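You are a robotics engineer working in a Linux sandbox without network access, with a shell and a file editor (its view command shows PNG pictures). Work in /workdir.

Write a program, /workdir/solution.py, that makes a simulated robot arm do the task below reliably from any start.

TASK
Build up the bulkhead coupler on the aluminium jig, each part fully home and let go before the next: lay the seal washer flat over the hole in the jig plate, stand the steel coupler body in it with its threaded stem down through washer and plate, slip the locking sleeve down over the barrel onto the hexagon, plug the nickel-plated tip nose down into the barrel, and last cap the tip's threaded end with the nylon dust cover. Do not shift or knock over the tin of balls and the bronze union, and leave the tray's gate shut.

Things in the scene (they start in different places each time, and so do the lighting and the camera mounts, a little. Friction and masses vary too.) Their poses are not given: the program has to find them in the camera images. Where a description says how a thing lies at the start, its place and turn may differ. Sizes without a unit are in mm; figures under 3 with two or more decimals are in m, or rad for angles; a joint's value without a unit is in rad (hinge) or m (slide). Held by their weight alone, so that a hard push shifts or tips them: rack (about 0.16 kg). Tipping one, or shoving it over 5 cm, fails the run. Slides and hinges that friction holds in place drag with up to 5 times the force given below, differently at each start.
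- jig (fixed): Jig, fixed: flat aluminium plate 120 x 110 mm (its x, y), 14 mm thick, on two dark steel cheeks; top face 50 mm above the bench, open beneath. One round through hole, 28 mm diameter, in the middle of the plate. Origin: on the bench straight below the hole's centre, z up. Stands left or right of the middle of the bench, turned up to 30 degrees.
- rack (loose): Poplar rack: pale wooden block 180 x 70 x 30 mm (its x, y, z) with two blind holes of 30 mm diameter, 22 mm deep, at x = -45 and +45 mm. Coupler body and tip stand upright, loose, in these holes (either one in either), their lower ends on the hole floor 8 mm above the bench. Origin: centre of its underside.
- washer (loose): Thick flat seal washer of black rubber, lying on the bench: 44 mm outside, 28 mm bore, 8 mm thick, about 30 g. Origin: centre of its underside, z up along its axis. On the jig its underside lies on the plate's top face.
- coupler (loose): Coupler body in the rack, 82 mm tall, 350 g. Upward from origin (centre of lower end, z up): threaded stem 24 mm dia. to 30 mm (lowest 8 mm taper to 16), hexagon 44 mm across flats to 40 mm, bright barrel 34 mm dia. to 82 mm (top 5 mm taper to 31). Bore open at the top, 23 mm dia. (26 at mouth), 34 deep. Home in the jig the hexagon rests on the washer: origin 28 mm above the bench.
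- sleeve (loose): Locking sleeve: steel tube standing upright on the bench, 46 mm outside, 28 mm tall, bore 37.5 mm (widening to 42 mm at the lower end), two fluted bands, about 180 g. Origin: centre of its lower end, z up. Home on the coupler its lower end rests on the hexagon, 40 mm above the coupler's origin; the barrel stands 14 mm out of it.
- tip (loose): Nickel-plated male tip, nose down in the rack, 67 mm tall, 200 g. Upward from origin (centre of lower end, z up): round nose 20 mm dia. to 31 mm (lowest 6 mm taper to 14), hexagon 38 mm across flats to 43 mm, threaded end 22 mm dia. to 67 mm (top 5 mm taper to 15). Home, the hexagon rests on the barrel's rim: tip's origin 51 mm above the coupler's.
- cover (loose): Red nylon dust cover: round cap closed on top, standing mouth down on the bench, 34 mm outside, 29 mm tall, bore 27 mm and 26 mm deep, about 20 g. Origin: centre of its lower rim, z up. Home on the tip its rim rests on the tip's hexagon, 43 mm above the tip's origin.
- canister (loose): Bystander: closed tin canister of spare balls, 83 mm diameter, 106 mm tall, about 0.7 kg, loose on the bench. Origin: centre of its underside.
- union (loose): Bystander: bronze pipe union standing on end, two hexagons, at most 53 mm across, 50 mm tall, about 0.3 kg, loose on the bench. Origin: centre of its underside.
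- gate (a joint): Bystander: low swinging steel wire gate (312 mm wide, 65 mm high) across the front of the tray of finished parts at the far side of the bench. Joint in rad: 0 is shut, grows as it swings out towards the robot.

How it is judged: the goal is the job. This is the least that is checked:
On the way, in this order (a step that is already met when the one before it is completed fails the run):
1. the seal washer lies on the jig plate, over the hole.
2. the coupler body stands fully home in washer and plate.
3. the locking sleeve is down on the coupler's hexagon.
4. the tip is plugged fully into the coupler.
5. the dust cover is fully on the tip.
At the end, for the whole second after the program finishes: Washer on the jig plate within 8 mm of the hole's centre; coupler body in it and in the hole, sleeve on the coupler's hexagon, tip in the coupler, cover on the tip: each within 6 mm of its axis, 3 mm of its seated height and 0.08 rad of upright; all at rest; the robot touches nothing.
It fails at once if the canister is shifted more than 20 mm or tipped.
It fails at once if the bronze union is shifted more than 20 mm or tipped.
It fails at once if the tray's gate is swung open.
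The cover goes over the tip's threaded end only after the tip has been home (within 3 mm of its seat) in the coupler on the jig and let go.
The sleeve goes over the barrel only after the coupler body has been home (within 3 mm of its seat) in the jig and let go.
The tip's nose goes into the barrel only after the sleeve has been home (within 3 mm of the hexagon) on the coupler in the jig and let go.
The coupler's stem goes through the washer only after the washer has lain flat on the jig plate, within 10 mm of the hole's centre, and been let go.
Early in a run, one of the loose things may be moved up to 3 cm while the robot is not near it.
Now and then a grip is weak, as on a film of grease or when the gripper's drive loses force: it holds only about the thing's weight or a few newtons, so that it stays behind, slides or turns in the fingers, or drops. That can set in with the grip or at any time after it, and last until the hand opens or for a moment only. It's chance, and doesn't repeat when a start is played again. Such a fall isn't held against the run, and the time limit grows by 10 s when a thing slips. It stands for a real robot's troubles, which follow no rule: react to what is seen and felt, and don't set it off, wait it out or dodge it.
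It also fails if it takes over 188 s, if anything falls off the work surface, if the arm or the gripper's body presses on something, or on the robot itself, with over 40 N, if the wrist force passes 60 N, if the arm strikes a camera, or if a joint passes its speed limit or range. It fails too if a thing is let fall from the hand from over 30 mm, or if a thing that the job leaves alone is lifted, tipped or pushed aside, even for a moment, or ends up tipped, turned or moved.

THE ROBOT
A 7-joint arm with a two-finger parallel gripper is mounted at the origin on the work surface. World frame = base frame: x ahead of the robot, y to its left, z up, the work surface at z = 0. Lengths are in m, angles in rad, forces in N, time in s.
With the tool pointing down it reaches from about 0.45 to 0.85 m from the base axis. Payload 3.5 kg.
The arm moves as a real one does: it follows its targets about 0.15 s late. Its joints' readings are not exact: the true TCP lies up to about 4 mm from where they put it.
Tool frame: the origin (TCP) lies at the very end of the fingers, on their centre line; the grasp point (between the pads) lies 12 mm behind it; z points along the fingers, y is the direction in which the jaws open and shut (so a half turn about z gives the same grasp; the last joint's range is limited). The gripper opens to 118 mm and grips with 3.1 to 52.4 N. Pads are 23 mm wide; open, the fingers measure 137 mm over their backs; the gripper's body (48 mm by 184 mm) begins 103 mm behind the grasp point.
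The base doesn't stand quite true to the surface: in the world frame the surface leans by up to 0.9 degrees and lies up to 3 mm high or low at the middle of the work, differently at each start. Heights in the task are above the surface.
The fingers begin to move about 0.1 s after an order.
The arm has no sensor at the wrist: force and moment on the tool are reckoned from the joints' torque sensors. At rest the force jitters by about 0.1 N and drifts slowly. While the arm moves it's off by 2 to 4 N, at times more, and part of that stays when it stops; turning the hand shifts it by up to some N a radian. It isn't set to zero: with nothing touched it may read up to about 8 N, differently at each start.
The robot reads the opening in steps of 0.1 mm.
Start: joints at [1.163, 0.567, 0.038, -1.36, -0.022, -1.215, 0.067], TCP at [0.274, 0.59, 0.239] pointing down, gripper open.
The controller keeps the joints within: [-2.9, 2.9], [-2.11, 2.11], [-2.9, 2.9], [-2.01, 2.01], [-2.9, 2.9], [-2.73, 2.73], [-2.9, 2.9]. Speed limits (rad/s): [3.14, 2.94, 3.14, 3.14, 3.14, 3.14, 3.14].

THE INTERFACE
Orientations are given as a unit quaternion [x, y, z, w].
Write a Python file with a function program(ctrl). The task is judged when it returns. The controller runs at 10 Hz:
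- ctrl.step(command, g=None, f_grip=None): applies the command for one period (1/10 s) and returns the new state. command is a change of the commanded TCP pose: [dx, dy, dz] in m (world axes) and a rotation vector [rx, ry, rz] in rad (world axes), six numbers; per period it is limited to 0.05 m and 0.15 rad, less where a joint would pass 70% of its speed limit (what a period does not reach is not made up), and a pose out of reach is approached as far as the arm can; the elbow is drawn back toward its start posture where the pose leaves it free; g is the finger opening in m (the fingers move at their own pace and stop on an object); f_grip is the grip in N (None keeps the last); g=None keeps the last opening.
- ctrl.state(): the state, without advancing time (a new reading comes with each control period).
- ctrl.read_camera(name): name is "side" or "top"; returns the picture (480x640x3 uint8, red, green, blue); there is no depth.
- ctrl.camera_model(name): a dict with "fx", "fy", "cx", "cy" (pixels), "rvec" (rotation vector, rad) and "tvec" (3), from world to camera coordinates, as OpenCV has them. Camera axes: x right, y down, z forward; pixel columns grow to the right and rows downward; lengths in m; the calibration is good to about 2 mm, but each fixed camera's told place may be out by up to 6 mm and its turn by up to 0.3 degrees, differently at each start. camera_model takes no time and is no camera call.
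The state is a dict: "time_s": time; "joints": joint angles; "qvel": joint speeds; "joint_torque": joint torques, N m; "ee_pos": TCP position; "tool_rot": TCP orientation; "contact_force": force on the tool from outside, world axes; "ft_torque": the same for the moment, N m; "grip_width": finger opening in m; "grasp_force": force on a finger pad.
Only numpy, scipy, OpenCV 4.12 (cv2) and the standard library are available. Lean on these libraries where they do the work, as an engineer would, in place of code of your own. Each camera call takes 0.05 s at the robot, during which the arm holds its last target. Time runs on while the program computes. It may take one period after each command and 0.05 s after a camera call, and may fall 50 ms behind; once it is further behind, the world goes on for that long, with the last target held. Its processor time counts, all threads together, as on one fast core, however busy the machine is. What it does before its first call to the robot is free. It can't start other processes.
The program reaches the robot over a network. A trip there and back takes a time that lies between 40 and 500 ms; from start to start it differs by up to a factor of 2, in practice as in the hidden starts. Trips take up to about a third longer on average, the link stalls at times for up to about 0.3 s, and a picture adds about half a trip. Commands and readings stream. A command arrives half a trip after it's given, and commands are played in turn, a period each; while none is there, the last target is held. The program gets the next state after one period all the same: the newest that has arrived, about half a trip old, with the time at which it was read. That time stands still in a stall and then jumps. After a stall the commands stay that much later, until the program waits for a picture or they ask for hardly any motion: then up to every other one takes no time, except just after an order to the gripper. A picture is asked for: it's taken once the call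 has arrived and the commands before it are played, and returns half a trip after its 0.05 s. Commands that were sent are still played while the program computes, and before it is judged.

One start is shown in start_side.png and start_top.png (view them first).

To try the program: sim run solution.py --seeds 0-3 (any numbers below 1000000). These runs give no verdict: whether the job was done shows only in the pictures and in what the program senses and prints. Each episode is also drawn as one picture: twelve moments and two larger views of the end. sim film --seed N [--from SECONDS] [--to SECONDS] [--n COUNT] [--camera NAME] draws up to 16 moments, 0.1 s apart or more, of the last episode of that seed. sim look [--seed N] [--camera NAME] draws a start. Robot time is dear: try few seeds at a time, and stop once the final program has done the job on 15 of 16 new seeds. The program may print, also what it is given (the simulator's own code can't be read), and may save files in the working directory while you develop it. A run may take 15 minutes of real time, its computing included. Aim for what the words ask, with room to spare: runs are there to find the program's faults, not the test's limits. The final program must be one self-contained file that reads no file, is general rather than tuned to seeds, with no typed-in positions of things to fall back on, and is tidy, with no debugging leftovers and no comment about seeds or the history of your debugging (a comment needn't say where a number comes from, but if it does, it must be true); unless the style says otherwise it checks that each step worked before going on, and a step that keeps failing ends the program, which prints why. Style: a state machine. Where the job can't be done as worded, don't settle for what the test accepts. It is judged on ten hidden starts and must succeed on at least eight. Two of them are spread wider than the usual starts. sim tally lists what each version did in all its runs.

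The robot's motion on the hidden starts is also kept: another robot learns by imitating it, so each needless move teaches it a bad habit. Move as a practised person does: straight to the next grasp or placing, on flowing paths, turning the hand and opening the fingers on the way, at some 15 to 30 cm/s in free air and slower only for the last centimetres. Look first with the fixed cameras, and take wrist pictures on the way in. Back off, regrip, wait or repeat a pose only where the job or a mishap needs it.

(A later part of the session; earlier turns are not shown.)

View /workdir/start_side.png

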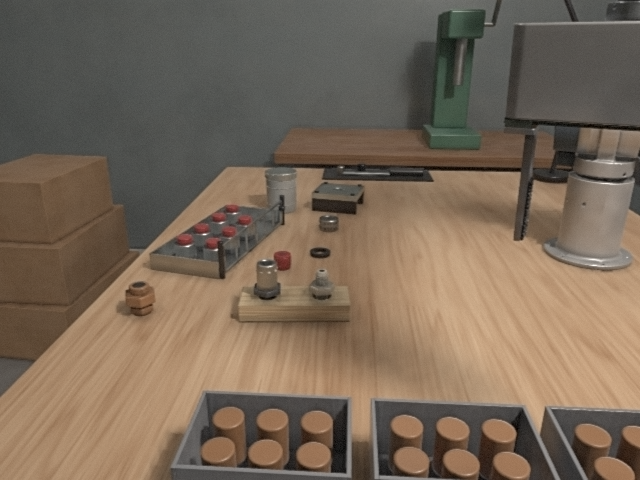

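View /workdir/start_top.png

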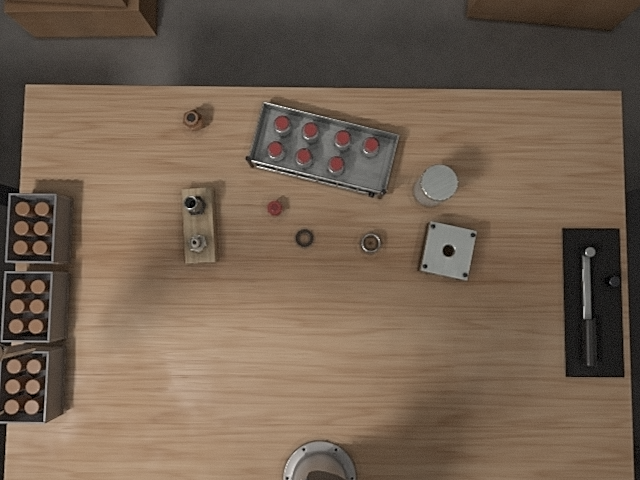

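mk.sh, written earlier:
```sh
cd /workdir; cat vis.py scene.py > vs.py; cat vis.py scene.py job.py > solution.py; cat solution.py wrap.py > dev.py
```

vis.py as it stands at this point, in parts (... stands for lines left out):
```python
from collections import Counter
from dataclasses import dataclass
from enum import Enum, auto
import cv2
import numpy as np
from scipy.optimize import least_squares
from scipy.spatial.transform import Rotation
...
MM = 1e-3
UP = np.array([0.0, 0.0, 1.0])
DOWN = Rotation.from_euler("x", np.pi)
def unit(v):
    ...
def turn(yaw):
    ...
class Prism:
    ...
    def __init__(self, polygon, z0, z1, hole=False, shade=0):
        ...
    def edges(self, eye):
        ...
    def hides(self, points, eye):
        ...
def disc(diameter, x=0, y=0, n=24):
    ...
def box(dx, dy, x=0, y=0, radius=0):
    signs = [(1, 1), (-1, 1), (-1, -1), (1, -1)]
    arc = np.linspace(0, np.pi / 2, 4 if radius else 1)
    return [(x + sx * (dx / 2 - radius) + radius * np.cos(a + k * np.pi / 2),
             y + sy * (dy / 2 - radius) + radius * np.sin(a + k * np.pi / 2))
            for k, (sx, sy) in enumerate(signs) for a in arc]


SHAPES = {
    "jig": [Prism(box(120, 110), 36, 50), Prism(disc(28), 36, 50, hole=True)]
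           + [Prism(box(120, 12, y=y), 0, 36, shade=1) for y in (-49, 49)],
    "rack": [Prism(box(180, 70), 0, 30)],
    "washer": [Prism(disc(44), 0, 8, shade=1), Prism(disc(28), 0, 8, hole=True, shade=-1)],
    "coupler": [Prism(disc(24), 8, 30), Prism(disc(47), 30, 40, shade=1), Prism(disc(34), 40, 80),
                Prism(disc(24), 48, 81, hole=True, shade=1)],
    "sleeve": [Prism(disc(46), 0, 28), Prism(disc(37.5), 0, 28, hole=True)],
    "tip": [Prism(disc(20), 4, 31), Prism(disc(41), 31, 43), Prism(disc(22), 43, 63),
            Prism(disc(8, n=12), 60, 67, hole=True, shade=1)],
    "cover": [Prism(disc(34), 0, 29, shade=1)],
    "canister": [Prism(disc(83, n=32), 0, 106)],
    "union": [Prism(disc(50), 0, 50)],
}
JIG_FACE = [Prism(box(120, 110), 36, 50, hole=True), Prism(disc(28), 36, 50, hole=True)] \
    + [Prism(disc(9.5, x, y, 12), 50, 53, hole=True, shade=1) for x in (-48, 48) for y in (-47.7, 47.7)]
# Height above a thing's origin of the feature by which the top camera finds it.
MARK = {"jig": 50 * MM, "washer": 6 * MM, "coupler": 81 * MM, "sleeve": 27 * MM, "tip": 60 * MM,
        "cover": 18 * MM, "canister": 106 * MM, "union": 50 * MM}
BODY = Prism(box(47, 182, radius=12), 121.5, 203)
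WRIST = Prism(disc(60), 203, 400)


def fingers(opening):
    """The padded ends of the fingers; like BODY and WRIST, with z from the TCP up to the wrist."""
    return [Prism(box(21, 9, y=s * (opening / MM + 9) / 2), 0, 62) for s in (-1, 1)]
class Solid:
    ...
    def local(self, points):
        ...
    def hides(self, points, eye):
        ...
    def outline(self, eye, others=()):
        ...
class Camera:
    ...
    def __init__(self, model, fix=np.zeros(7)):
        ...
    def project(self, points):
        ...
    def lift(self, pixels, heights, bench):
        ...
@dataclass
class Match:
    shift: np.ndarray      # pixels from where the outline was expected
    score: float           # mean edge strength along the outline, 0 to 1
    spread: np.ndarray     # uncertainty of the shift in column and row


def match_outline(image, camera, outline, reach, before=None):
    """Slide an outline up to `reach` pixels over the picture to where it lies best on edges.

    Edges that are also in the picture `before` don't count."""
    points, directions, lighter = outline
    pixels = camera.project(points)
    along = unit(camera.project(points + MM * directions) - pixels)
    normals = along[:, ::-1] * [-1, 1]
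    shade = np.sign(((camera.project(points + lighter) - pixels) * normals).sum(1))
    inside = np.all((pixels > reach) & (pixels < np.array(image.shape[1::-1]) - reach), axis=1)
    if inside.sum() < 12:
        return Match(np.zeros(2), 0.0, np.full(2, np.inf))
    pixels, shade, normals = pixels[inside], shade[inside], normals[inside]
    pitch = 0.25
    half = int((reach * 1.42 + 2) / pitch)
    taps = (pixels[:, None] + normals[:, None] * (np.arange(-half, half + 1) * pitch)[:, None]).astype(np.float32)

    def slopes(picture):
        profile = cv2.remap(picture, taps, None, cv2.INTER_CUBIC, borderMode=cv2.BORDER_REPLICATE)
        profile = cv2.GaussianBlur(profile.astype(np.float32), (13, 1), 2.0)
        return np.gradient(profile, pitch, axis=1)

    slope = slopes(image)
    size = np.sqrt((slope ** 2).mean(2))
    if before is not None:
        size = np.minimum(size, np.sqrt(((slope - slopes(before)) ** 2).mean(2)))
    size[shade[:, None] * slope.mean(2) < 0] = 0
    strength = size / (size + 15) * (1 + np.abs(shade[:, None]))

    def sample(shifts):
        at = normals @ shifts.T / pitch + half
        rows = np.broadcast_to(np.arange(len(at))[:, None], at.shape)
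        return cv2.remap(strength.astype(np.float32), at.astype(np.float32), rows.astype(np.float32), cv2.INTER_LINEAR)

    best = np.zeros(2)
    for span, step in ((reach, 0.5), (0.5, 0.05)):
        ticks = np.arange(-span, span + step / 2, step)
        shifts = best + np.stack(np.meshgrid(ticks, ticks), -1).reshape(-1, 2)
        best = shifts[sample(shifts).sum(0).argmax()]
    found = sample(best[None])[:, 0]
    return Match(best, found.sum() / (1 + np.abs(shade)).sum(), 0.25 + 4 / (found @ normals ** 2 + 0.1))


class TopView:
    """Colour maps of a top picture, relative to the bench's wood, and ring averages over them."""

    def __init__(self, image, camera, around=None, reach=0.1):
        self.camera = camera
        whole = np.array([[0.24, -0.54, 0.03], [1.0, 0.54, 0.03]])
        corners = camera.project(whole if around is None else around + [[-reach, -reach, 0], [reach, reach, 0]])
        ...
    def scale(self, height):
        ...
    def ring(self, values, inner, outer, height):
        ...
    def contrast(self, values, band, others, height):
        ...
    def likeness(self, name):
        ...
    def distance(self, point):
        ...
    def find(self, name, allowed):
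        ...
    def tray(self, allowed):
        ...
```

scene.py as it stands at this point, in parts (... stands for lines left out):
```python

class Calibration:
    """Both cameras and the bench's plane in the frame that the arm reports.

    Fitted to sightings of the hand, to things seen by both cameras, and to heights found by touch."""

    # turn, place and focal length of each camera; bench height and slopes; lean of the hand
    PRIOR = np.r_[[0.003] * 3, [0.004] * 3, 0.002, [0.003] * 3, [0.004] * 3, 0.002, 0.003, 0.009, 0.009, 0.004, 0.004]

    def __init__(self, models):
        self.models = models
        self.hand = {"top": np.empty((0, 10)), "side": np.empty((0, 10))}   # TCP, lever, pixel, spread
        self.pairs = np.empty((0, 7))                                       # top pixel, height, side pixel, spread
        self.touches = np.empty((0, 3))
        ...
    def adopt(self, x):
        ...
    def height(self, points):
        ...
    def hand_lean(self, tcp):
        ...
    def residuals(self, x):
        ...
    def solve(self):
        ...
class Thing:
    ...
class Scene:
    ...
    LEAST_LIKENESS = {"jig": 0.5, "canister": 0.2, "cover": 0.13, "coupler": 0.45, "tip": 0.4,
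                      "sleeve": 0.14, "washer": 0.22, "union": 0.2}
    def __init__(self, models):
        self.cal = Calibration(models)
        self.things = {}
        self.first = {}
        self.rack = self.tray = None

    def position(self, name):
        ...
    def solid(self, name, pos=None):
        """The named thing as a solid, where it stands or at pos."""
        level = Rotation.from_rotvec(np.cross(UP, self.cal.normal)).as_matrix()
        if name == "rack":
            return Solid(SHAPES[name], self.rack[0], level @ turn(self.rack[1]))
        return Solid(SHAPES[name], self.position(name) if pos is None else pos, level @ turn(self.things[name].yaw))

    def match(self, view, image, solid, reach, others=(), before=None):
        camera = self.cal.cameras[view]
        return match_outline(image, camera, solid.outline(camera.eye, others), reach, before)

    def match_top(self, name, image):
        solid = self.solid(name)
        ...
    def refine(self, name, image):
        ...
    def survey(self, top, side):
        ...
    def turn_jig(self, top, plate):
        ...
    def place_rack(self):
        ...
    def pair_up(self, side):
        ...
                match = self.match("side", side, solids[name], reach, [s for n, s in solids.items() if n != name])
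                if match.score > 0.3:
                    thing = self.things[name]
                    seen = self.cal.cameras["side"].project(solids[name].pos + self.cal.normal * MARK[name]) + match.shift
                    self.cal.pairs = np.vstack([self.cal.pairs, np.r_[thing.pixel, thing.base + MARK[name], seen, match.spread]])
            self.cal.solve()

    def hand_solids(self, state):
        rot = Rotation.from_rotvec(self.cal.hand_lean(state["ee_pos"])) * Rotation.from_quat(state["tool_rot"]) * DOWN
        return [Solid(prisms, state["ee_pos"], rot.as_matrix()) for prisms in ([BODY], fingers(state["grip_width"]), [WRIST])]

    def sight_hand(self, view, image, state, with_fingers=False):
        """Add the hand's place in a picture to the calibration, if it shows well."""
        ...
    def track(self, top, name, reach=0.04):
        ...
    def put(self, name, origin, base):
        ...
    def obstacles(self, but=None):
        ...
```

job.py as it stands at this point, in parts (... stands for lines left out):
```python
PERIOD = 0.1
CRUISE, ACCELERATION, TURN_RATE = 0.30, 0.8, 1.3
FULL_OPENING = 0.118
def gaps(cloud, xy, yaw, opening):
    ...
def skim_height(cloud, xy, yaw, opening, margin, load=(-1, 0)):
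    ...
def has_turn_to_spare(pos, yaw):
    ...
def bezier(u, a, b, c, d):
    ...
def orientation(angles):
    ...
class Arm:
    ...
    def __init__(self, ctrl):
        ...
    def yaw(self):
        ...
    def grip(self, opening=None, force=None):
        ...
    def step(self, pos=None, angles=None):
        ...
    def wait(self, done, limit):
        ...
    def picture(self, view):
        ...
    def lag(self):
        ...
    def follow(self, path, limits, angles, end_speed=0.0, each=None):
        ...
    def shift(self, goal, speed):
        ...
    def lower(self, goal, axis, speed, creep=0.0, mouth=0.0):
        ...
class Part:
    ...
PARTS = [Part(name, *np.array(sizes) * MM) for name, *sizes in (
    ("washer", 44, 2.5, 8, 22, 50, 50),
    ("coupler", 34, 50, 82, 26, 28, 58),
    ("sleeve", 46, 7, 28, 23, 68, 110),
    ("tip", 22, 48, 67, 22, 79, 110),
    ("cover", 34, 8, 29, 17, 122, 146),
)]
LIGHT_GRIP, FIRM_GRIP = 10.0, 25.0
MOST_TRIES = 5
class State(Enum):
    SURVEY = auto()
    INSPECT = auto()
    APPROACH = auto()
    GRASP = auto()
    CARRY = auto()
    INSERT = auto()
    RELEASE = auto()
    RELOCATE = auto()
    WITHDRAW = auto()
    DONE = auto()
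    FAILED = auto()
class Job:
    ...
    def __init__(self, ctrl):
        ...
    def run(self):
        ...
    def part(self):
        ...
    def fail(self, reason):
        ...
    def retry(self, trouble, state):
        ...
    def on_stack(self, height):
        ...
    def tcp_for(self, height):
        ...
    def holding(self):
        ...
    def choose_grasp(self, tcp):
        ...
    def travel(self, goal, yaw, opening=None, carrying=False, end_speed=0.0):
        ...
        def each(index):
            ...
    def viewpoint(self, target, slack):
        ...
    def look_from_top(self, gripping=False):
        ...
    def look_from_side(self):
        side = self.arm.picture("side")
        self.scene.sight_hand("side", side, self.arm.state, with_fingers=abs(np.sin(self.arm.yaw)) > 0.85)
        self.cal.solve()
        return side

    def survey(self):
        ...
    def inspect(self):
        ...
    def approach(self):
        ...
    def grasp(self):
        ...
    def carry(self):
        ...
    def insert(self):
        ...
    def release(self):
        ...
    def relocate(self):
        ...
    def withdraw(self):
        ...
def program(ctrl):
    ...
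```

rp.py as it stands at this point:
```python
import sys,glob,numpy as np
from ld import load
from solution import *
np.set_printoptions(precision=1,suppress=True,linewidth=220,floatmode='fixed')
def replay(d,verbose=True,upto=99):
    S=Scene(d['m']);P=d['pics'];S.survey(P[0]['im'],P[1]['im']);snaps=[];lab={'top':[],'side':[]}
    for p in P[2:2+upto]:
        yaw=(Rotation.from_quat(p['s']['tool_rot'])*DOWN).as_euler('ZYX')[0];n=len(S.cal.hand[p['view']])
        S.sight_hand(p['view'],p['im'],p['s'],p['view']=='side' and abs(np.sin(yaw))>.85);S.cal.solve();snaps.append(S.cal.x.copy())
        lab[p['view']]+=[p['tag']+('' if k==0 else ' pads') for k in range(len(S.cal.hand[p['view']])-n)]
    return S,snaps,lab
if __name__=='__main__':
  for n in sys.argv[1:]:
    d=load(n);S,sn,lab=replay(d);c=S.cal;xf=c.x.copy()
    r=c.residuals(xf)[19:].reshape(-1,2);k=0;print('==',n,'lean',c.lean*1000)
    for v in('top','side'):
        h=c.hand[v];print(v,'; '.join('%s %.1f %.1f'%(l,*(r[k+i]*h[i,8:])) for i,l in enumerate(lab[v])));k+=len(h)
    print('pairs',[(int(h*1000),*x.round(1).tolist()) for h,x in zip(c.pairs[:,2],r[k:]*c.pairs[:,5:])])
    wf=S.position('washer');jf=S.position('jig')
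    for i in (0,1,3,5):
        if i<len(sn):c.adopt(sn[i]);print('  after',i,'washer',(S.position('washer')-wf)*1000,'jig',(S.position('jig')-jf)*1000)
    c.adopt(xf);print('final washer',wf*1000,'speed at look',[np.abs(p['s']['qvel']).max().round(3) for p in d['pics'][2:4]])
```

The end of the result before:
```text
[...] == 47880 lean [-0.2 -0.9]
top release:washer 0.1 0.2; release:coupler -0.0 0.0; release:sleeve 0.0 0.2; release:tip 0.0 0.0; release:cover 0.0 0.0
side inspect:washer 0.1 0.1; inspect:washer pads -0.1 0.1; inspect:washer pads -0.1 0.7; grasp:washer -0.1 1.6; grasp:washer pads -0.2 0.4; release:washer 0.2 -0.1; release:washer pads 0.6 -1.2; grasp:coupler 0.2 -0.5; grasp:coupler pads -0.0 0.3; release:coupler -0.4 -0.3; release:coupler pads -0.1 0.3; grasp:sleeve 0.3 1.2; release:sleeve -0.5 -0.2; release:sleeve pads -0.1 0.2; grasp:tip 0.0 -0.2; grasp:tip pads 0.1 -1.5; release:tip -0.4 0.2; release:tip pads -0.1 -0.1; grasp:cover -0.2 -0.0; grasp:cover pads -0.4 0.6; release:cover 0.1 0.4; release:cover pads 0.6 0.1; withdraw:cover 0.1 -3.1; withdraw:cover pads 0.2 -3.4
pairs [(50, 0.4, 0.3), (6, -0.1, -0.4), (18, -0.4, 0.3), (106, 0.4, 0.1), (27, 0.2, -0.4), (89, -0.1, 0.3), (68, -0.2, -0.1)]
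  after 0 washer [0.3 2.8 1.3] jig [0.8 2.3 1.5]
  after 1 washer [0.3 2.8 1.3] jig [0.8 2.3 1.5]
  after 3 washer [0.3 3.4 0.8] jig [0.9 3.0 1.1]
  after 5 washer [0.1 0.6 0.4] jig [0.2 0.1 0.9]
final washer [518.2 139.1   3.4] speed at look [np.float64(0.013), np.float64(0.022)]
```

```bash
cd /workdir; cat > t10.py <<'E'
from rp import *
cols=[]
for n in '57852 01820 86384 09411 85548 47880 24542 84768 19712'.split():
    d=load(n);S,sn,lab=replay(d);cam=S.cal.cameras['side']
    for p in d['pics'][2:]:
        if p['view']!='side' or p['tag'].startswith('with') or p['tag'].split(':')[1] not in('washer','coupler'):continue
        b=S.hand_solids(p['s'])[0];sg=np.sign((cam.eye-b.pos)@b.rot[:,0])
        def strip(xf,ys,zs):
            Y,Z=np.meshgrid(ys,zs);P=np.stack([np.full(Y.shape,sg*xf),Y,Z],-1)*MM@b.rot.T+b.pos
            return cv2.remap(p['im'][:,:,::-1].copy(),cam.project(P).astype(np.float32),None,cv2.INTER_CUBIC).mean(1)
        w=p['s']['grip_width']*500
        c=np.r_[strip(24,np.r_[-75:-35,35:75],np.arange(220,190,-.1)),strip(24,np.r_[-75:75],np.arange(135,105,-.1)),strip(10.5,np.r_[w+1:w+7,-w-7:-w-1],np.arange(15,-15,-.1))]
        cols.append(np.repeat(c[:,None],32,1))
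    cols.append(np.zeros((900,8,3)))
im=np.clip(np.hstack(cols)*1.3,0,255).astype(np.uint8)
for z in (170,300+135,750):im[z,::6]=(0,255,0)
cv2.imwrite('z.png',im)
E
python3 t10.py
```

View /workdir/z.png

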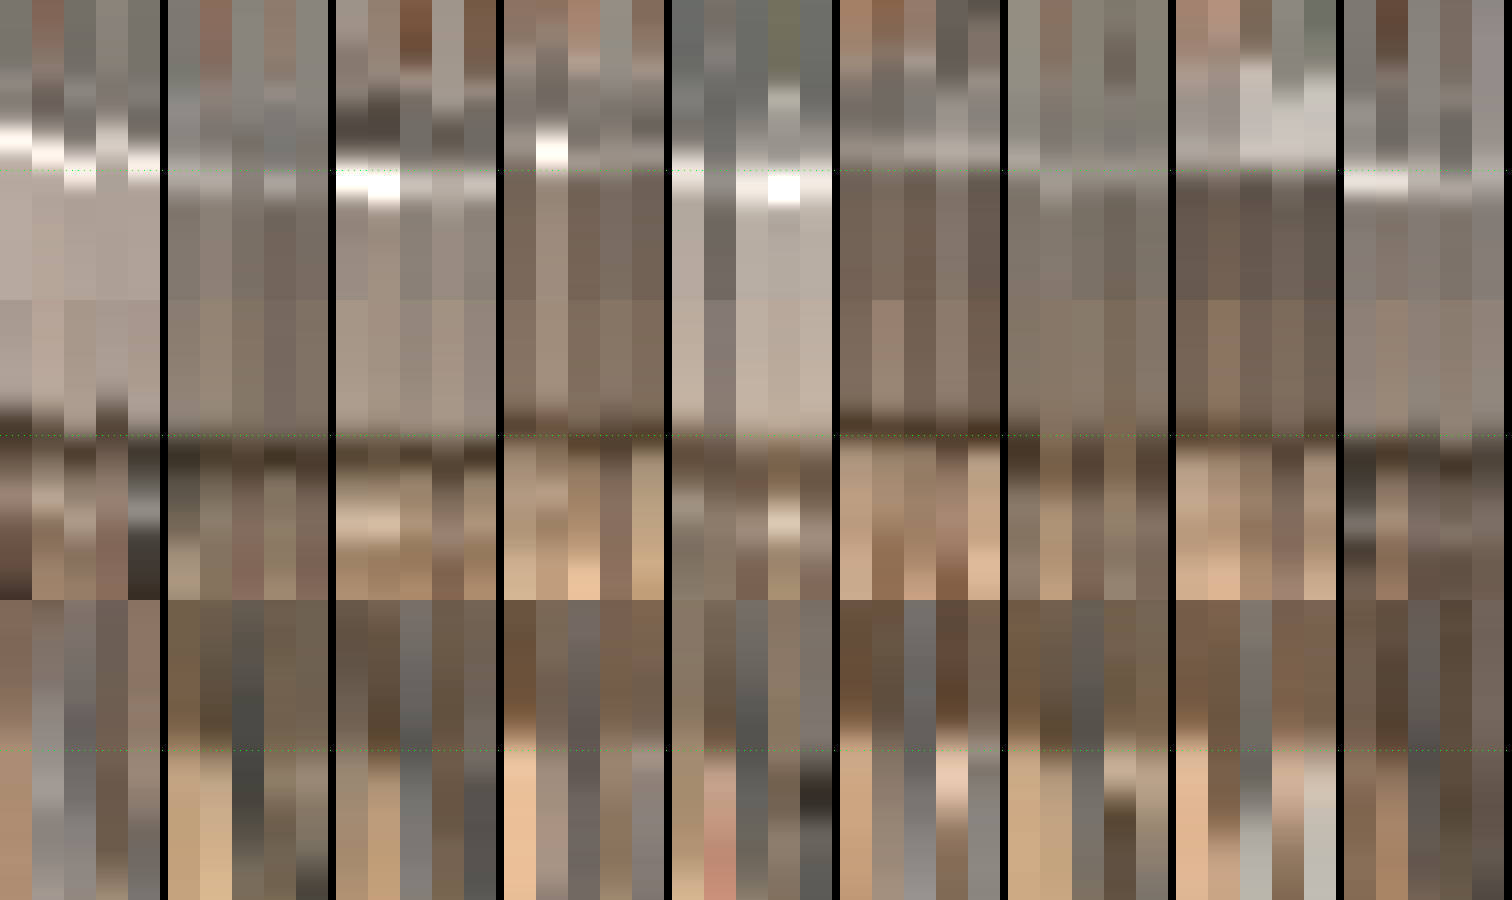

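```bash
cd /workdir; python3 - <<'E'
s=open('vis.py').read()
s=s.replace('''def disc(''','''class Bevelled(Prism):
    """The gripper's body from the side: its upper bevel shines and its lower one is dark."""

    def edges(self, eye):
        rows = super().edges(eye)
        level = rows[:, 5] == 0
        rows[level, 6:] = UP * MM
        return rows[~level | (np.cross(rows[:, 3:6], eye - rows[:, :3])[:, 2] < 0)]


def disc(''',1)
s=s.replace('BODY = Prism(box(47, 182, radius=12), 121.5, 203)','BODY = {"side": Bevelled(box(47, 182, radius=12), 123.5, 202.5),\n        "top": Prism(box(47, 182, radius=12), 123.5, 205, hole=True, shade=-1)}')
s=s.replace('''class TopView:''','''def greyness(image):
    """A picture in which bare metal is light and wood is dark, whatever the light on them."""
    red, _, blue = cv2.split(image.astype(np.float32) + 4)
    return cv2.merge([(200 - 900 * (red - blue) / (red + blue)).clip(0, 200)] * 3)


class TopView:''')
open('vis.py','w').write(s)
s=open('scene.py').read()
a=s.index("    def hand_solids");b=s.index("    def track")
s=s[:a]+'''    def sight_hand(self, view, image, state):
        """Add the hand's place in a picture to the calibration, if it shows well."""
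        camera, tcp = self.cal.cameras[view], state["ee_pos"]
        told = Rotation.from_quat(state["tool_rot"]) * DOWN
        rot = (Rotation.from_rotvec(self.cal.hand_lean(tcp)) * told).as_matrix()
        before, hiders = self.first[view], [self.solid(name) for name in ("jig", "canister")]
        if view == "top":
            image, before, hiders = greyness(image), greyness(before), [Solid([WRIST], tcp, rot)]

        def sight(prisms, lever, reach, doubt):
            match = self.match(view, image, Solid(prisms, tcp, rot), reach, hiders, before)
            self.dbg.append((view, lever, round(match.score, 2)))
            if match.score < 0.25:
                return False
            seen = camera.project(tcp + rot[:, 2] * lever) + match.shift
            self.cal.hand[view] = np.vstack([self.cal.hand[view], np.r_[tcp, told.apply(UP * lever), seen, match.spread + doubt]])
            return True

        new = len(self.cal.hand[view]) == 0
        if sight([BODY[view]], 0.16 if view == "side" else 0.2, 11 if new else 4, 0) and view == "side":
            if new:
                self.cal.solve()
                camera = self.cal.cameras[view]
            if abs(rot[0, 1]) > 0.85:
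                sight(fingers(state["grip_width"]), 0.03, 2, [0.1, 5])

'''+s[b:]
s=s.replace("self.first = {}\n","self.first = {}\n        self.dbg = []\n")
open('scene.py','w').write(s)
s=open('job.py').read()
s=s.replace(', with_fingers=abs(np.sin(self.arm.yaw)) > 0.85','')
open('job.py','w').write(s)
s=open('rp.py').read()
s=s.replace(",p['view']=='side' and abs(np.sin(yaw))>.85","").replace("for p in P[2:2+upto]:","for p in P[2:2+upto]:\n        if p['tag'].startswith('with'):continue")
s=s.replace("print(v,'; '.join('%s %.1f %.1f'%(l,*(r[k+i]*h[i,8:])) for i,l in enumerate(lab[v])))","print(v,'; '.join('%s %.1f %.1f'%(l[:1]+l.split(':')[1][:2],*(r[k+i]*h[i,8:])) for i,l in enumerate(lab[v]) if 'pads' not in l),'| pads',np.array([r[k+i,0]*h[i,8] for i,l in enumerate(lab[v]) if 'pads' in l]),'| sc',[float(a[2]) for a in S.dbg if a[0]==v and a[1]>.1])")
s=s.replace("(0,1,3,5)","(1,5)").replace("    print('pairs'","    0 and print('pairs'")
open('rp.py','w').write(s)
E
sh mk.sh; python3 rp.py 57852 01820 85548 24542 86384 09411 47880 84768 19712 79726
```

```text
== 57852 lean [1.9 1.2]
top iwa 0.2 -0.1; gwa 0.0 -0.0; rwa 0.2 -0.7; rco -0.1 0.1; gsl -0.0 -0.2; rsl -0.1 0.1; rti -0.2 0.3; gco 0.0 -1.0; rco -0.0 0.4 | pads [] | sc [0.62, 0.59, 0.63, 0.22, 0.65, 0.51, 0.65, 0.23, 0.68, 0.51, 0.66]
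side iwa 0.1 0.7; gwa -0.0 0.5; rwa 0.2 -0.1; gco 0.2 -0.1; rco -0.1 0.1; gsl -0.5 0.1; rsl 0.2 -0.3; gti 0.5 -0.4; rti 0.0 -0.1; gco 0.0 0.0; rco 0.0 -0.2 | pads [ 0.0 -0.1  0.1 -1.4  0.0 -0.3  0.2  0.1  0.0  0.1 -0.2] | sc [0.59, 0.58, 0.62, 0.5, 0.63, 0.59, 0.61, 0.47, 0.64, 0.56, 0.63]
  after 1 washer [-1.1  0.4 -1.4] jig [-1.0 -0.0 -1.2]
  after 5 washer [-0.6  0.6 -0.7] jig [-0.3  0.2 -0.2]
final washer [433.5 -26.5   4.8] speed at look [np.float64(0.013), np.float64(0.005)]
== 01820 lean [-2.2 -4.9]
top iwa 0.3 -0.2; gwa -0.2 -0.0; gco -0.2 0.0; gsl -0.0 -1.2; rsl 0.1 0.7; gti -0.2 -0.4; rti -0.1 -0.1; gco -0.1 -1.1; rco 0.7 0.7 | pads [] | sc [0.61, 0.48, 0.25, 0.69, 0.25, 0.61, 0.3, 0.7, 0.26, 0.35, 0.32]
side iwa -0.4 0.1; gwa -0.1 0.1; rwa 0.3 -0.1; gco 0.4 -0.1; rco 0.2 -0.0; gsl 0.5 0.3; rsl -0.0 -0.2; gti 0.3 -0.2; rti -0.1 -0.0; gco 0.2 0.2; rco 0.0 0.0 | pads [-0.6 -0.1 -0.4  0.2 -0.4 -0.3 -0.6  0.2  0.6  0.4 -0.0] | sc [0.52, 0.54, 0.42, 0.47, 0.45, 0.49, 0.49, 0.56, 0.46, 0.59, 0.55]
  after 1 washer [ 1.0 -0.7  0.0] jig [0.3 0.3 0.4]
  after 5 washer [ 0.9 -0.3  0.3] jig [0.2 0.9 0.9]
final washer [540.3 -28.4   3.4] speed at look [np.float64(0.016), np.float64(0.005)]
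== 85548 lean [ 3.0 -0.6]
top iwa 0.1 0.2; gwa 1.6 -1.7; gco -0.1 0.2; gsl -0.4 0.1; gti -0.3 0.4; gco 0.3 -1.1 | pads [] | sc [0.52, 0.38, 0.14, 0.68, 0.14, 0.44, 0.17, 0.67, 0.13, 0.31, 0.12]
side iwa -0.2 1.0; gwa 0.1 0.2; rwa 0.1 0.1; gco 0.2 0.0; rco 0.2 -0.1; gsl -0.1 0.2; rsl -0.1 -0.6; gti -0.0 -0.3; rti 0.0 0.0; gco 0.1 -0.2; rco 0.0 -0.2 | pads [ 0.0 -0.0 -0.1  0.0 -0.1  0.1 -0.2 -0.2  0.6 -0.5] | sc [0.57, 0.47, 0.54, 0.59, 0.57, 0.64, 0.57, 0.56, 0.58, 0.46, 0.56]
  after 1 washer [-0.1  1.4 -1.6] jig [ 0.9  3.5 -2.6]
  after 5 washer [-0.1 -0.4 -0.7] jig [ 0.6  1.2 -0.3]
final washer [625.3  -2.7   1.3] speed at look [np.float64(0.096), np.float64(0.005)]
== 24542 lean [1.3 1.2]
top iwa 0.6 -0.0; gwa -2.7 -0.7; rwa 0.6 0.5; gco -0.4 0.3; rco 0.0 0.1; gsl 0.0 0.4; rsl -0.1 -0.4; gti 0.1 -0.0; rti 0.0 -0.3; gco -0.0 0.4; rco 0.0 0.4 | pads [] | sc [0.69, 0.51, 0.3, 0.63, 0.29, 0.61, 0.3, 0.63, 0.31, 0.66, 0.32]
side iwa -0.6 0.8; gwa 0.0 -0.3; rwa 0.1 0.0; gco 0.1 0.3; rco -0.1 0.2; gsl -0.1 -0.7; rsl -0.0 -0.1; gti 0.0 -0.1; rti 0.0 0.0; gco -0.1 -0.2; rco 0.0 -0.0 | pads [-0.3  0.0 -0.3  0.3  0.3  0.0  0.3 -0.2  0.1 -0.2 -0.2] | sc [0.44, 0.37, 0.41, 0.39, 0.42, 0.42, 0.41, 0.4, 0.36, 0.4, 0.4]
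  after 1 washer [ 0.3 -0.5 -1.6] jig [ 0.5 -0.0 -1.0]
  after 5 washer [ 0.1 -0.1 -0.6] jig [ 0.1  0.0 -0.2]
final washer [563.2 -98.0   1.0] speed at look [np.float64(0.119), np.float64(0.014)]
== 86384 lean [0.6 0.1]
top iwa 0.8 0.4; rwa 0.1 -0.2; gco -0.3 0.2; rco -0.0 0.0; gsl 0.0 -1.1; rsl -0.0 0.2; gti -0.4 -0.0; rti -0.0 0.3; gco 0.2 -0.1; rco 0.0 0.2 | pads [] | sc [0.35, 0.24, 0.7, 0.3, 0.71, 0.62, 0.71, 0.33, 0.71, 0.69, 0.71]
side iwa -0.3 -0.1; gwa -0.0 -0.1; rwa 0.2 -0.1; gco 0.1 -0.3; rco -0.1 -0.1; gsl -0.2 0.3; rsl 0.3 0.2; gti -0.0 0.1; rti -0.5 -0.2; gco -0.0 0.2; rco -0.2 -0.0 | pads [-0.3 -0.1 -0.1  1.4  0.0 -0.4  0.7 -0.0  0.1 -0.0  0.1] | sc [0.6, 0.56, 0.56, 0.54, 0.56, 0.58, 0.55, 0.52, 0.55, 0.59, 0.55]
  after 1 washer [ 0.9 -1.6  0.1] jig [ 1.8 -0.6  0.2]
  after 5 washer [ 0.5 -2.0 -0.3] jig [ 0.3 -0.3 -0.0]
final washer [628.2 -74.3   1.5] speed at look [np.float64(0.014), np.float64(0.003)]
== 09411 lean [ 8.8 -4.1]
top iwa -0.3 -0.4; gwa -0.5 -0.4; rwa 0.2 -0.2; gco 0.2 -1.0; rco 0.2 0.3; gsl 0.3 0.1; rsl 0.1 0.7; rti -0.3 0.3; gco 0.2 -0.2; rco -0.2 0.1 | pads [] | sc [0.71, 0.68, 0.67, 0.26, 0.64, 0.65, 0.65, 0.24, 0.64, 0.45, 0.64]
side iwa 0.0 0.3; gwa -0.1 0.3; rwa -0.1 -0.2; gco 0.4 -0.4; rco -0.1 -0.0; gsl 0.1 -0.0; rsl -0.1 0.1; gti 0.2 -0.0; rti -0.1 -0.3; gco 0.2 0.2; rco 0.2 -0.0 | pads [-0.3 -0.4  0.0  1.3  0.0  0.1  0.2 -0.1 -0.1 -0.0 -0.0] | sc [0.47, 0.54, 0.52, 0.5, 0.5, 0.45, 0.51, 0.5, 0.45, 0.47, 0.45]
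  after 1 washer [0.4 3.6 0.9] jig [0.7 1.5 0.9]
  after 5 washer [0.5 3.3 0.9] jig [0.5 1.6 1.2]
final washer [470.0  49.5   3.9] speed at look [np.float64(0.009), np.float64(0.005)]
== 47880 lean [-1.2 -3.7]
top iwa -0.5 -0.0; gwa -0.6 0.7; rwa 0.2 -0.6; gco 0.7 0.1; rco 0.0 -0.0; gsl -1.0 -1.3; rsl 0.3 -0.0; gti 0.4 0.3; rti 0.1 0.4; gco -1.3 0.4; rco 0.2 -0.4 | pads [] | sc [0.6, 0.67, 0.68, 0.4, 0.66, 0.43, 0.67, 0.42, 0.66, 0.58, 0.66]
side iwa -0.2 0.3; gwa 0.1 0.1; rwa 0.4 0.2; gco -0.0 -0.1; rco -0.1 0.0; gsl 0.1 -0.0; rsl -0.3 -0.0; gti -0.2 -0.1; rti -0.2 -1.0; gco -0.2 0.2; rco 0.1 -0.2 | pads [-0.1 -0.1  0.8 -0.0  0.1  0.1 -0.0 -0.2 -0.3  0.5] | sc [0.53, 0.54, 0.52, 0.58, 0.52, 0.48, 0.52, 0.6, 0.44, 0.53, 0.48]
  after 1 washer [0.4 1.3 0.3] jig [0.1 0.6 0.1]
  after 5 washer [-0.0  1.2  1.0] jig [-0.2  0.1  0.9]
final washer [518.3 142.2   4.4] speed at look [np.float64(0.013), np.float64(0.022)]
== 84768 lean [1.2 1.1]
top iwa 0.1 -0.1; gwa -0.1 -0.1; rwa 0.0 0.0; rco 0.1 0.4; gsl -0.2 -0.4; rsl 0.3 0.1; rti -0.2 0.1; rco 0.0 -0.0 | pads [] | sc [0.63, 0.55, 0.6, 0.18, 0.62, 0.55, 0.6, 0.16, 0.64, 0.21, 0.64]
side iwa -0.4 0.1; gwa -0.1 0.0; rwa 0.2 -0.0; gco 0.0 -0.0; rco 0.0 0.1; gsl -0.1 0.3; rsl -0.1 0.1; gti 0.5 -0.2; rti -0.1 -0.1; gco 0.1 0.0; rco 0.0 -0.2 | pads [-0.2 -0.2 -0.3  0.2  0.2 -0.1  0.2 -0.2  0.2 -0.2  0.2] | sc [0.48, 0.51, 0.49, 0.51, 0.49, 0.5, 0.51, 0.48, 0.48, 0.46, 0.47]
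  after 1 washer [ 0.2 -0.1  0.4] jig [ 0.6 -0.1  0.8]
  after 5 washer [ 0.3 -0.1  0.2] jig [ 0.4 -0.1  0.5]
final washer [556.2  41.2   2.6] speed at look [np.float64(0.008), np.float64(0.002)]
== 19712 lean [-0.8  0.5]
top iwa -0.0 0.3; gwa -0.1 -0.0; gco 0.3 -0.2; gsl -0.1 -0.1; gti -0.2 0.2; gco 0.2 -0.4 | pads [] | sc [0.71, 0.67, 0.23, 0.67, 0.22, 0.56, 0.21, 0.68, 0.21, 0.42, 0.21]
side iwa -0.1 0.3; gwa 0.1 0.0; rwa 0.8 0.0; gco 0.2 -0.2; rco 0.3 -0.1; gsl -0.2 0.0; rsl 0.2 -0.2; gti -0.2 -0.0; rti 0.1 0.0; gco -0.3 0.0; rco 0.2 0.0 | pads [-0.1  1.7 -0.4 -2.1 -0.0 -1.5 -0.1  1.7 -0.5  1.2 -0.3] | sc [0.57, 0.57, 0.47, 0.54, 0.43, 0.56, 0.48, 0.56, 0.48, 0.54, 0.51]
  after 1 washer [-0.4  0.3 -0.3] jig [-0.7  1.2 -2.3]
  after 5 washer [-0.7  0.4  0.3] jig [-1.2  1.9  0.2]
final washer [473.1 102.3   0.3] speed at look [np.float64(0.023), np.float64(0.005)]
== 79726 lean [ 0.0 -0.9]
top iwa -0.5 -0.3; gwa 0.5 0.3 | pads [] | sc [0.54, 0.64]
side iwa 0.1 0.0; gwa -0.2 0.0 | pads [-0.8  0.8] | sc [0.59, 0.52]
  after 1 washer [1.5 1.7 0.5] jig [1.4 2.4 0.7]
final washer [467.7 -10.0  -2.7] speed at look [np.float64(0.013), np.float64(0.005)]
```

```bash
cd /workdir; python3 - <<'E'
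s=open('vis.py').read()
s=s.replace('''BODY = {"side": Bevelled(box(47, 182, radius=12), 123.5, 202.5),
        "top": Prism(box(47, 182, radius=12), 123.5, 205, hole=True, shade=-1)}''','''BODY = Prism(box(47, 182, radius=12), 122, 204)
BODY_FLANK = Bevelled(box(47, 182, radius=12), 123.5, 202.5)
BODY_TOP = Prism(box(47, 182, radius=12), 122, 204, hole=True, shade=-1)''')
s=s.replace("def match_outline(image, camera, outline, reach, before=None):","def match_outline(image, camera, outline, reach, before=None, start=(0, 0)):")
s=s.replace("    inside = np.all(","    pixels = pixels + start\n    inside = np.all(").replace("return Match(best, found","return Match(best + start, found")
s=s.replace('"""Slide an outline up to `reach` pixels over the picture to','"""Slide an outline up to `reach` pixels from `start` over the picture to')
open('vis.py','w').write(s)
s=open('scene.py').read()
s=s.replace("others=(), before=None):","others=(), before=None, start=(0, 0)):").replace("reach, before)\n","reach, before, start)\n",1).replace("0.009, 0.009, 0.004, 0.004]","0.009, 0.009, 0.003, 0.003]")
a=s.index("    def sight_hand");b=s.index("    def track")
s=s[:a]+'''    def sight_hand(self, view, image, state):
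        """Add the hand's place in a picture to the calibration, if it shows well."""
        tcp, before = state["ee_pos"], self.first[view]
        told = Rotation.from_quat(state["tool_rot"]) * DOWN
        rot = (Rotation.from_rotvec(self.cal.hand_lean(tcp)) * told).as_matrix()
        reach = 4 if len(self.cal.hand[view]) else 11

        def note(match, lever, doubt):
            seen = self.cal.cameras[view].project(tcp + rot[:, 2] * lever) + match.shift
            self.cal.hand[view] = np.vstack([self.cal.hand[view], np.r_[tcp, told.apply(UP * lever), seen, match.spread + doubt]])

        if view == "top":
            wrist = [Solid([WRIST], tcp, rot)]
            rough = self.match(view, greyness(image), Solid([BODY_TOP], tcp, rot), reach, wrist, greyness(before))
            if rough.score > 0.4:
                note(rough, 0.2, 0.4)
                note(self.match(view, image, Solid([BODY], tcp, rot), 0.75, wrist, before, rough.shift), 0.2, 0.1)
            return
        hiders = [self.solid(name) for name in ("jig", "canister")]
        body = self.match(view, image, Solid([BODY_FLANK], tcp, rot), reach, hiders, before)
        if body.score > 0.28:
            note(body, 0.16, 0)
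            if abs(rot[0, 1]) > 0.85:
                pads = self.match(view, image, Solid(fingers(state["grip_width"]), tcp, rot), 1, hiders, before, body.shift)
                if pads.score > 0.3:
                    note(pads, 0.03, [0.1, 5])

'''+s[b:]
s=s.replace("        self.dbg = []\n","")
open('scene.py','w').write(s)
s=open('rp.py').read()
s=s.replace(",'| sc',[float(a[2]) for a in S.dbg if a[0]==v and a[1]>.1]","").replace("lab[p['view']]+=[p['tag']+('' if k==0 else ' pads')","lab[p['view']]+=[p['tag']+('' if k==0 or p['view']=='top' else ' pads')")
open('rp.py','w').write(s)
E
sh mk.sh; python3 rp.py 57852 01820 85548 24542 86384 09411 47880 | grep -v "^side"| cut -c1-250
cat > t11.py <<'E'
from rp import *
np.set_printoptions(precision=2,floatmode='fixed')
for n in '57852 01820 86384 09411 85548 47880 24542 84768 19712'.split():
    d=load(n);S,sn,lab=replay(d);P=d['pics'];J=S.position('jig');N=S.cal.normal;print('==',n,J.round(2))
    for k,part in enumerate(PARTS):
        side=[p for p in P if p['tag']=='release:'+part.name and p['view']=='side']
        if not side:continue
        p=side[0];bef=[q for q in P if q['tag']=='grasp:'+part.name and q['view']=='side'][0]['im']
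        rot=(Rotation.from_quat(p['s']['tool_rot'])*DOWN).as_matrix()
        oth=[Solid(fingers(p['s']['grip_width']),p['s']['ee_pos'],rot),S.solid('jig'),S.solid('canister')]+[S.solid(q.name,J+N*q.seat) for q in PARTS[:k]]
        sc=[S.match('side',p['im'],S.solid(part.name,J+N*(part.seat+dz*MM)),1.2,oth,bef).score for dz in (0,6,10,15,20,25,30,40)]
        ab=S.match('side',bef,S.solid(part.name,J+N*part.seat),1.2,oth,P[1]['im']).score
        out='%-8s side %s absent %.2f'%(part.name,np.array(sc),ab)
        if k<4:
            t=[q for q in P if q['tag']=='grasp:'+PARTS[k+1].name and q['view']=='top'][0]['im']
            t0=[q for q in P if q['tag']=='grasp:'+part.name and q['view']=='top'][0]['im']
            sol=S.solid(part.name,J+N*part.seat);o=oth[3:]+[S.solid('jig')]
            m=S.match('top',t,sol,4,o);m0=S.match('top',t0,sol,4,o)
            out+=' | top %.2f %s absent %.2f jig %.2f'%(m.score,m.shift,m0.score,S.match_top('jig',t).score)
        print(out)
E
python3 t11.py
```

```text
== 57852 lean [0.7 2.0]
top iwa 0.4 -0.1; iwa 0.1 0.4; gwa 0.5 -0.2; gwa -0.8 0.8; rwa 0.1 -0.8; rwa 0.1 0.2; rco 0.1 0.0; rco 0.1 0.0; gsl 0.4 -0.7; gsl -0.9 0.5; rsl -0.2 0.0; rsl -0.0 -0.1; rti -0.3 0.2; rti 0.2 0.2; gco 0.2 -1.2; gco -0.0 -0.2; rco -0.0 0.2; rco -0.0 -0
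  after 1 washer [-1.2 -0.4 -1.8] jig [-1.1 -0.0 -1.4]
  after 5 washer [-0.6  0.0 -1.0] jig [-0.5  0.2 -0.3]
final washer [433.3 -25.3   5.3] speed at look [np.float64(0.013), np.float64(0.005)]
== 01820 lean [-0.2 -1.5]
top iwa 0.3 -0.5; iwa 0.3 0.3; gwa -0.1 -0.4; gwa 0.4 -0.4; gco -0.6 -0.4; gco 0.1 0.0; gsl 0.1 -1.2; gsl -0.3 0.0; gti -0.6 -0.8; gti 0.1 0.3 | pads []
  after 1 washer [ 0.3 -0.2 -0.1] jig [-0.6  0.1 -0.1]
  after 5 washer [ 0.4 -0.3 -0.0] jig [-0.3 -0.0  0.2]
final washer [540.6 -29.0   3.6] speed at look [np.float64(0.016), np.float64(0.005)]
== 85548 lean [ 1.2 -0.1]
top iwa 0.3 -0.1; iwa 0.1 0.4; gco -0.5 0.4; gco 0.0 0.2; gsl 0.1 0.2; gsl 0.1 -0.6; gti -0.5 0.3; gti 0.0 -0.3 | pads []
  after 1 washer [ 0.2  0.5 -1.9] jig [ 0.1  1.1 -3.4]
  after 5 washer [ 0.0  0.4 -0.5] jig [-0.1  1.4 -0.4]
final washer [624.8  -1.4   1.6] speed at look [np.float64(0.096), np.float64(0.005)]
== 24542 lean [0.2 0.7]
top iwa 1.3 0.1; iwa 0.0 0.4; gwa -1.8 -0.6; gwa -0.6 -0.6; gco 0.1 0.9; gco -0.4 -0.3; gsl 0.6 0.5; gsl 0.2 0.1; gti 0.6 0.5; gti -0.1 -0.3; gco 0.9 0.5; gco -0.1 0.5 | pads []
  after 1 washer [ 0.4 -0.9 -1.9] jig [-0.0 -1.2 -1.6]
  after 5 washer [ 0.3  0.6 -0.3] jig [0.4 0.6 0.2]
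final washer [562.8 -95.7   1.9] speed at look [np.float64(0.119), np.float64(0.014)]
== 86384 lean [-0.5 -0.1]
top rwa 0.0 0.0; rwa 0.3 -0.7; rco -0.2 0.4; rco -0.0 0.4; gsl -0.1 -1.0; gsl -1.3 0.2; rsl -0.0 0.7; rsl -0.2 -0.0; rti -0.0 0.8; rti 0.3 -0.5; gco 0.1 0.1; gco 0.3 1.1; rco -0.1 0.7; rco 0.2 -0.3 | pads []
  after 1 washer [1.2 2.8 1.5] jig [2.1 3.3 1.8]
  after 5 washer [ 0.9 -2.1 -0.3] jig [ 0.3 -0.4 -0.0]
final washer [628.0 -74.6   1.3] speed at look [np.float64(0.014), np.float64(0.003)]
== 09411 lean [ 1.5 -0.8]
top iwa -0.6 -0.5; iwa 0.1 -0.5; gwa -0.5 -0.6; gwa 0.1 -0.0; rwa -0.6 0.1; rwa 0.4 0.1; rco -0.7 0.1; rco 0.6 -0.1; gsl 0.1 -0.3; gsl 0.4 0.7; rsl -1.0 0.3; rsl 0.3 -0.1; rti -1.3 0.5; rti -0.0 0.1; gco 0.9 -0.8; gco -0.1 0.5; rco -1.2 0.3; rco 0.1 
  after 1 washer [0.2 0.9 0.3] jig [0.4 0.1 0.5]
  after 5 washer [0.3 0.7 0.3] jig [0.1 0.0 0.8]
final washer [470.1  51.1   4.2] speed at look [np.float64(0.009), np.float64(0.005)]
== 47880 lean [-0.4 -1.6]
top iwa -1.0 -0.4; iwa -0.5 -0.4; gwa -0.8 0.4; gwa -0.0 0.4; rwa -0.9 -1.0; rwa 0.4 0.3; rco -0.8 -0.8; rco 0.4 0.5; gsl 1.0 -0.3; gsl 0.5 0.6; rsl -0.6 -0.8; rsl 0.7 0.4; gti 1.2 0.1; gti 0.2 -0.1; rti -0.7 -1.0; rti 0.5 0.3; gco -1.0 0.1; gco -1.3
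  after 1 washer [ 0.3  1.2 -0.1] jig [ 0.5  1.5 -0.1]
  after 5 washer [-0.0  0.6  0.4] jig [-0.0  0.5  0.5]
final washer [518.4 141.5   4.6] speed at look [np.float64(0.013), np.float64(0.022)]
== 57852 [0.48 0.13 0.01]
washer   side [0.37 0.18 0.19 0.16 0.09 0.10 0.10 0.10] absent 0.10 | top 0.60 [-0.65 -0.80] absent 0.30 jig 0.75
coupler  side [0.36 0.31 0.21 0.19 0.14 0.14 0.15 0.18] absent 0.13 | top 0.66 [ 0.35 -0.45] absent 0.51 jig 0.75
sleeve   side [0.51 0.40 0.35 0.25 0.22 0.23 0.18 0.11] absent 0.27 | top 0.58 [-0.65 -0.55] absent 0.60 jig 0.75
tip      side [0.41 0.31 0.24 0.26 0.23 0.25 0.25 0.27] absent 0.15 | top 0.15 [0.15 3.10] absent 0.57 jig 0.25
cover    side [0.65 0.33 0.25 0.22 0.18 0.25 0.25 0.13] absent 0.18
== 01820 [ 0.56 -0.29  0.00]
washer   side [0.32 0.30 0.27 0.26 0.30 0.30 0.28 0.18] absent 0.14 | top 0.56 [-1.15 -0.85] absent 0.26 jig 0.72
coupler  side [0.26 0.25 0.18 0.18 0.21 0.26 0.25 0.18] absent 0.15 | top 0.67 [-0.75 -0.20] absent 0.49 jig 0.71
sleeve   side [0.33 0.25 0.23 0.22 0.21 0.18 0.15 0.13] absent 0.29 | top 0.63 [-1.80 -0.15] absent 0.59 jig 0.71
tip      side [0.32 0.27 0.22 0.23 0.21 0.20 0.20 0.18] absent 0.26 | top 0.56 [-1.15  0.75] absent 0.57 jig 0.69
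== 86384 [0.36 0.31 0.00]
washer   side [0.34 0.11 0.15 0.14 0.07 0.08 0.08 0.08] absent 0.06 | top 0.57 [ 0.15 -1.05] absent 0.30 jig 0.72
coupler  side [0.30 0.19 0.15 0.14 0.09 0.11 0.11 0.10] absent 0.11 | top 0.62 [-0.30 -0.70] absent 0.50 jig 0.70
sleeve   side [0.44 0.28 0.24 0.18 0.16 0.16 0.16 0.11] absent 0.19 | top 0.35 [ 0.70 -1.55] absent 0.53 jig 0.44
tip      side [0.41 0.28 0.22 0.20 0.20 0.19 0.19 0.17] absent 0.16 | top 0.51 [ 1.15 -0.25] absent 0.40 jig 0.46
cover    side [0.60 0.25 0.23 0.20 0.18 0.16 0.12 0.07] absent 0.15
== 09411 [0.47 0.24 0.00]
washer   side [0.37 0.18 0.20 0.15 0.10 0.08 0.06 0.06] absent 0.10 | top 0.58 [ 0.20 -1.15] absent 0.25 jig 0.67
coupler  side [0.45 0.39 0.24 0.22 0.15 0.13 0.14 0.15] absent 0.11 | top 0.59 [ 0.45 -0.20] absent 0.47 jig 0.58
sleeve   side [0.48 0.34 0.31 0.26 0.21 0.20 0.18 0.10] absent 0.23 | top 0.58 [-0.65 -0.95] absent 0.54 jig 0.66
tip      side [0.46 0.37 0.29 0.26 0.21 0.23 0.27 0.28] absent 0.18 | top 0.57 [ 0.20 -0.25] absent 0.55 jig 0.64
cover    side [0.53 0.47 0.31 0.30 0.26 0.27 0.20 0.07] absent 0.21
== 85548 [ 0.53 -0.33  0.00]
washer   side [0.31 0.16 0.12 0.16 0.19 0.18 0.11 0.19] absent 0.08 | top 0.54 [-1.30  0.10] absent 0.23 jig 0.67
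coupler  side [0.18 0.19 0.18 0.17 0.16 0.18 0.18 0.18] absent 0.12 | top 0.53 [-0.55 -0.20] absent 0.42 jig 0.61
sleeve   side [0.39 0.34 0.31 0.35 0.24 0.23 0.27 0.25] absent 0.19 | top 0.55 [-0.50 -0.00] absent 0.52 jig 0.63
tip      side [0.50 0.40 0.26 0.28 0.26 0.26 0.25 0.22] absent 0.23 | top 0.53 [-0.95 -0.00] absent 0.51 jig 0.59
cover    side [0.37 0.20 0.11 0.12 0.10 0.07 0.07 0.06] absent 0.20
== 47880 [0.57 0.31 0.00]
washer   side [0.40 0.22 0.21 0.17 0.10 0.08 0.06 0.05] absent 0.07 | top 0.53 [-0.45 -1.30] absent 0.25 jig 0.58
coupler  side [0.48 0.41 0.24 0.22 0.14 0.13 0.13 0.13] absent 0.14 | top 0.53 [-0.70 -0.30] absent 0.41 jig 0.58
sleeve   side [0.53 0.38 0.37 0.37 0.23 0.25 0.22 0.10] absent 0.19 | top 0.50 [-0.95 -1.70] absent 0.47 jig 0.57
tip      side [0.50 0.37 0.32 0.28 0.28 0.25 0.27 0.27] absent 0.16 | top 0.56 [-0.85 -0.05] absent 0.54 jig 0.56
cover    side [0.65 0.29 0.29 0.25 0.20 0.17 0.14 0.04] absent 0.20
== 24542 [ 0.40 -0.23  0.00]
washer   side [0.33 0.26 0.14 0.12 0.04 0.05 0.07 0.10] absent 0.07 | top 0.50 [-0.25 -0.10] absent 0.24 jig 0.63
coupler  side [0.27 0.27 0.17 0.20 0.20 0.17 0.21 0.18] absent 0.14 | top 0.61 [-0.10 -0.55] absent 0.43 jig 0.65
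sleeve   side [0.34 0.30 0.27 0.20 0.21 0.19 0.16 0.13] absent 0.28 | top 0.52 [ 0.45 -1.45] absent 0.50 jig 0.65
tip      side [0.40 0.34 0.20 0.18 0.18 0.17 0.17 0.18] absent 0.14 | top 0.55 [-0.40 -1.40] absent 0.51 jig 0.63
cover    side [0.26 0.19 0.08 0.10 0.08 0.06 0.10 0.09] absent 0.14
== 84768 [0.44 0.19 0.00]
washer   side [0.45 0.26 0.24 0.18 0.11 0.04 0.06 0.05] absent 0.09 | top 0.55 [ 0.20 -1.00] absent 0.28 jig 0.69
coupler  side [0.48 0.36 0.24 0.20 0.13 0.14 0.15 0.20] absent 0.13 | top 0.59 [-0.05 -0.50] absent 0.48 jig 0.68
sleeve   side [0.50 0.39 0.32 0.25 0.22 0.17 0.16 0.12] absent 0.30 | top 0.59 [-0.80 -1.30] absent 0.52 jig 0.70
tip      side [0.39 0.35 0.26 0.24 0.21 0.23 0.24 0.22] absent 0.20 | top 0.32 [-3.60  1.45] absent 0.56 jig 0.40
cover    side [0.39 0.28 0.26 0.22 0.17 0.12 0.08 0.13] absent 0.16
== 19712 [ 0.57 -0.33  0.00]
washer   side [0.26 0.17 0.15 0.18 0.17 0.15 0.14 0.14] absent 0.10 | top 0.60 [-1.45 -0.40] absent 0.26 jig 0.68
coupler  side [0.20 0.21 0.21 0.19 0.16 0.17 0.15 0.16] absent 0.09 | top 0.63 [-0.55 -0.20] absent 0.45 jig 0.69
sleeve   side [0.39 0.36 0.33 0.36 0.32 0.22 0.17 0.22] absent 0.08 | top 0.57 [-0.85 -0.05] absent 0.55 jig 0.67
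tip      side [0.48 0.45 0.31 0.24 0.22 0.23 0.22 0.20] absent 0.07 | top 0.51 [-0.85  0.60] absent 0.52 jig 0.71
cover    side [0.31 0.27 0.15 0.09 0.10 0.08 0.10 0.07] absent 0.05
```

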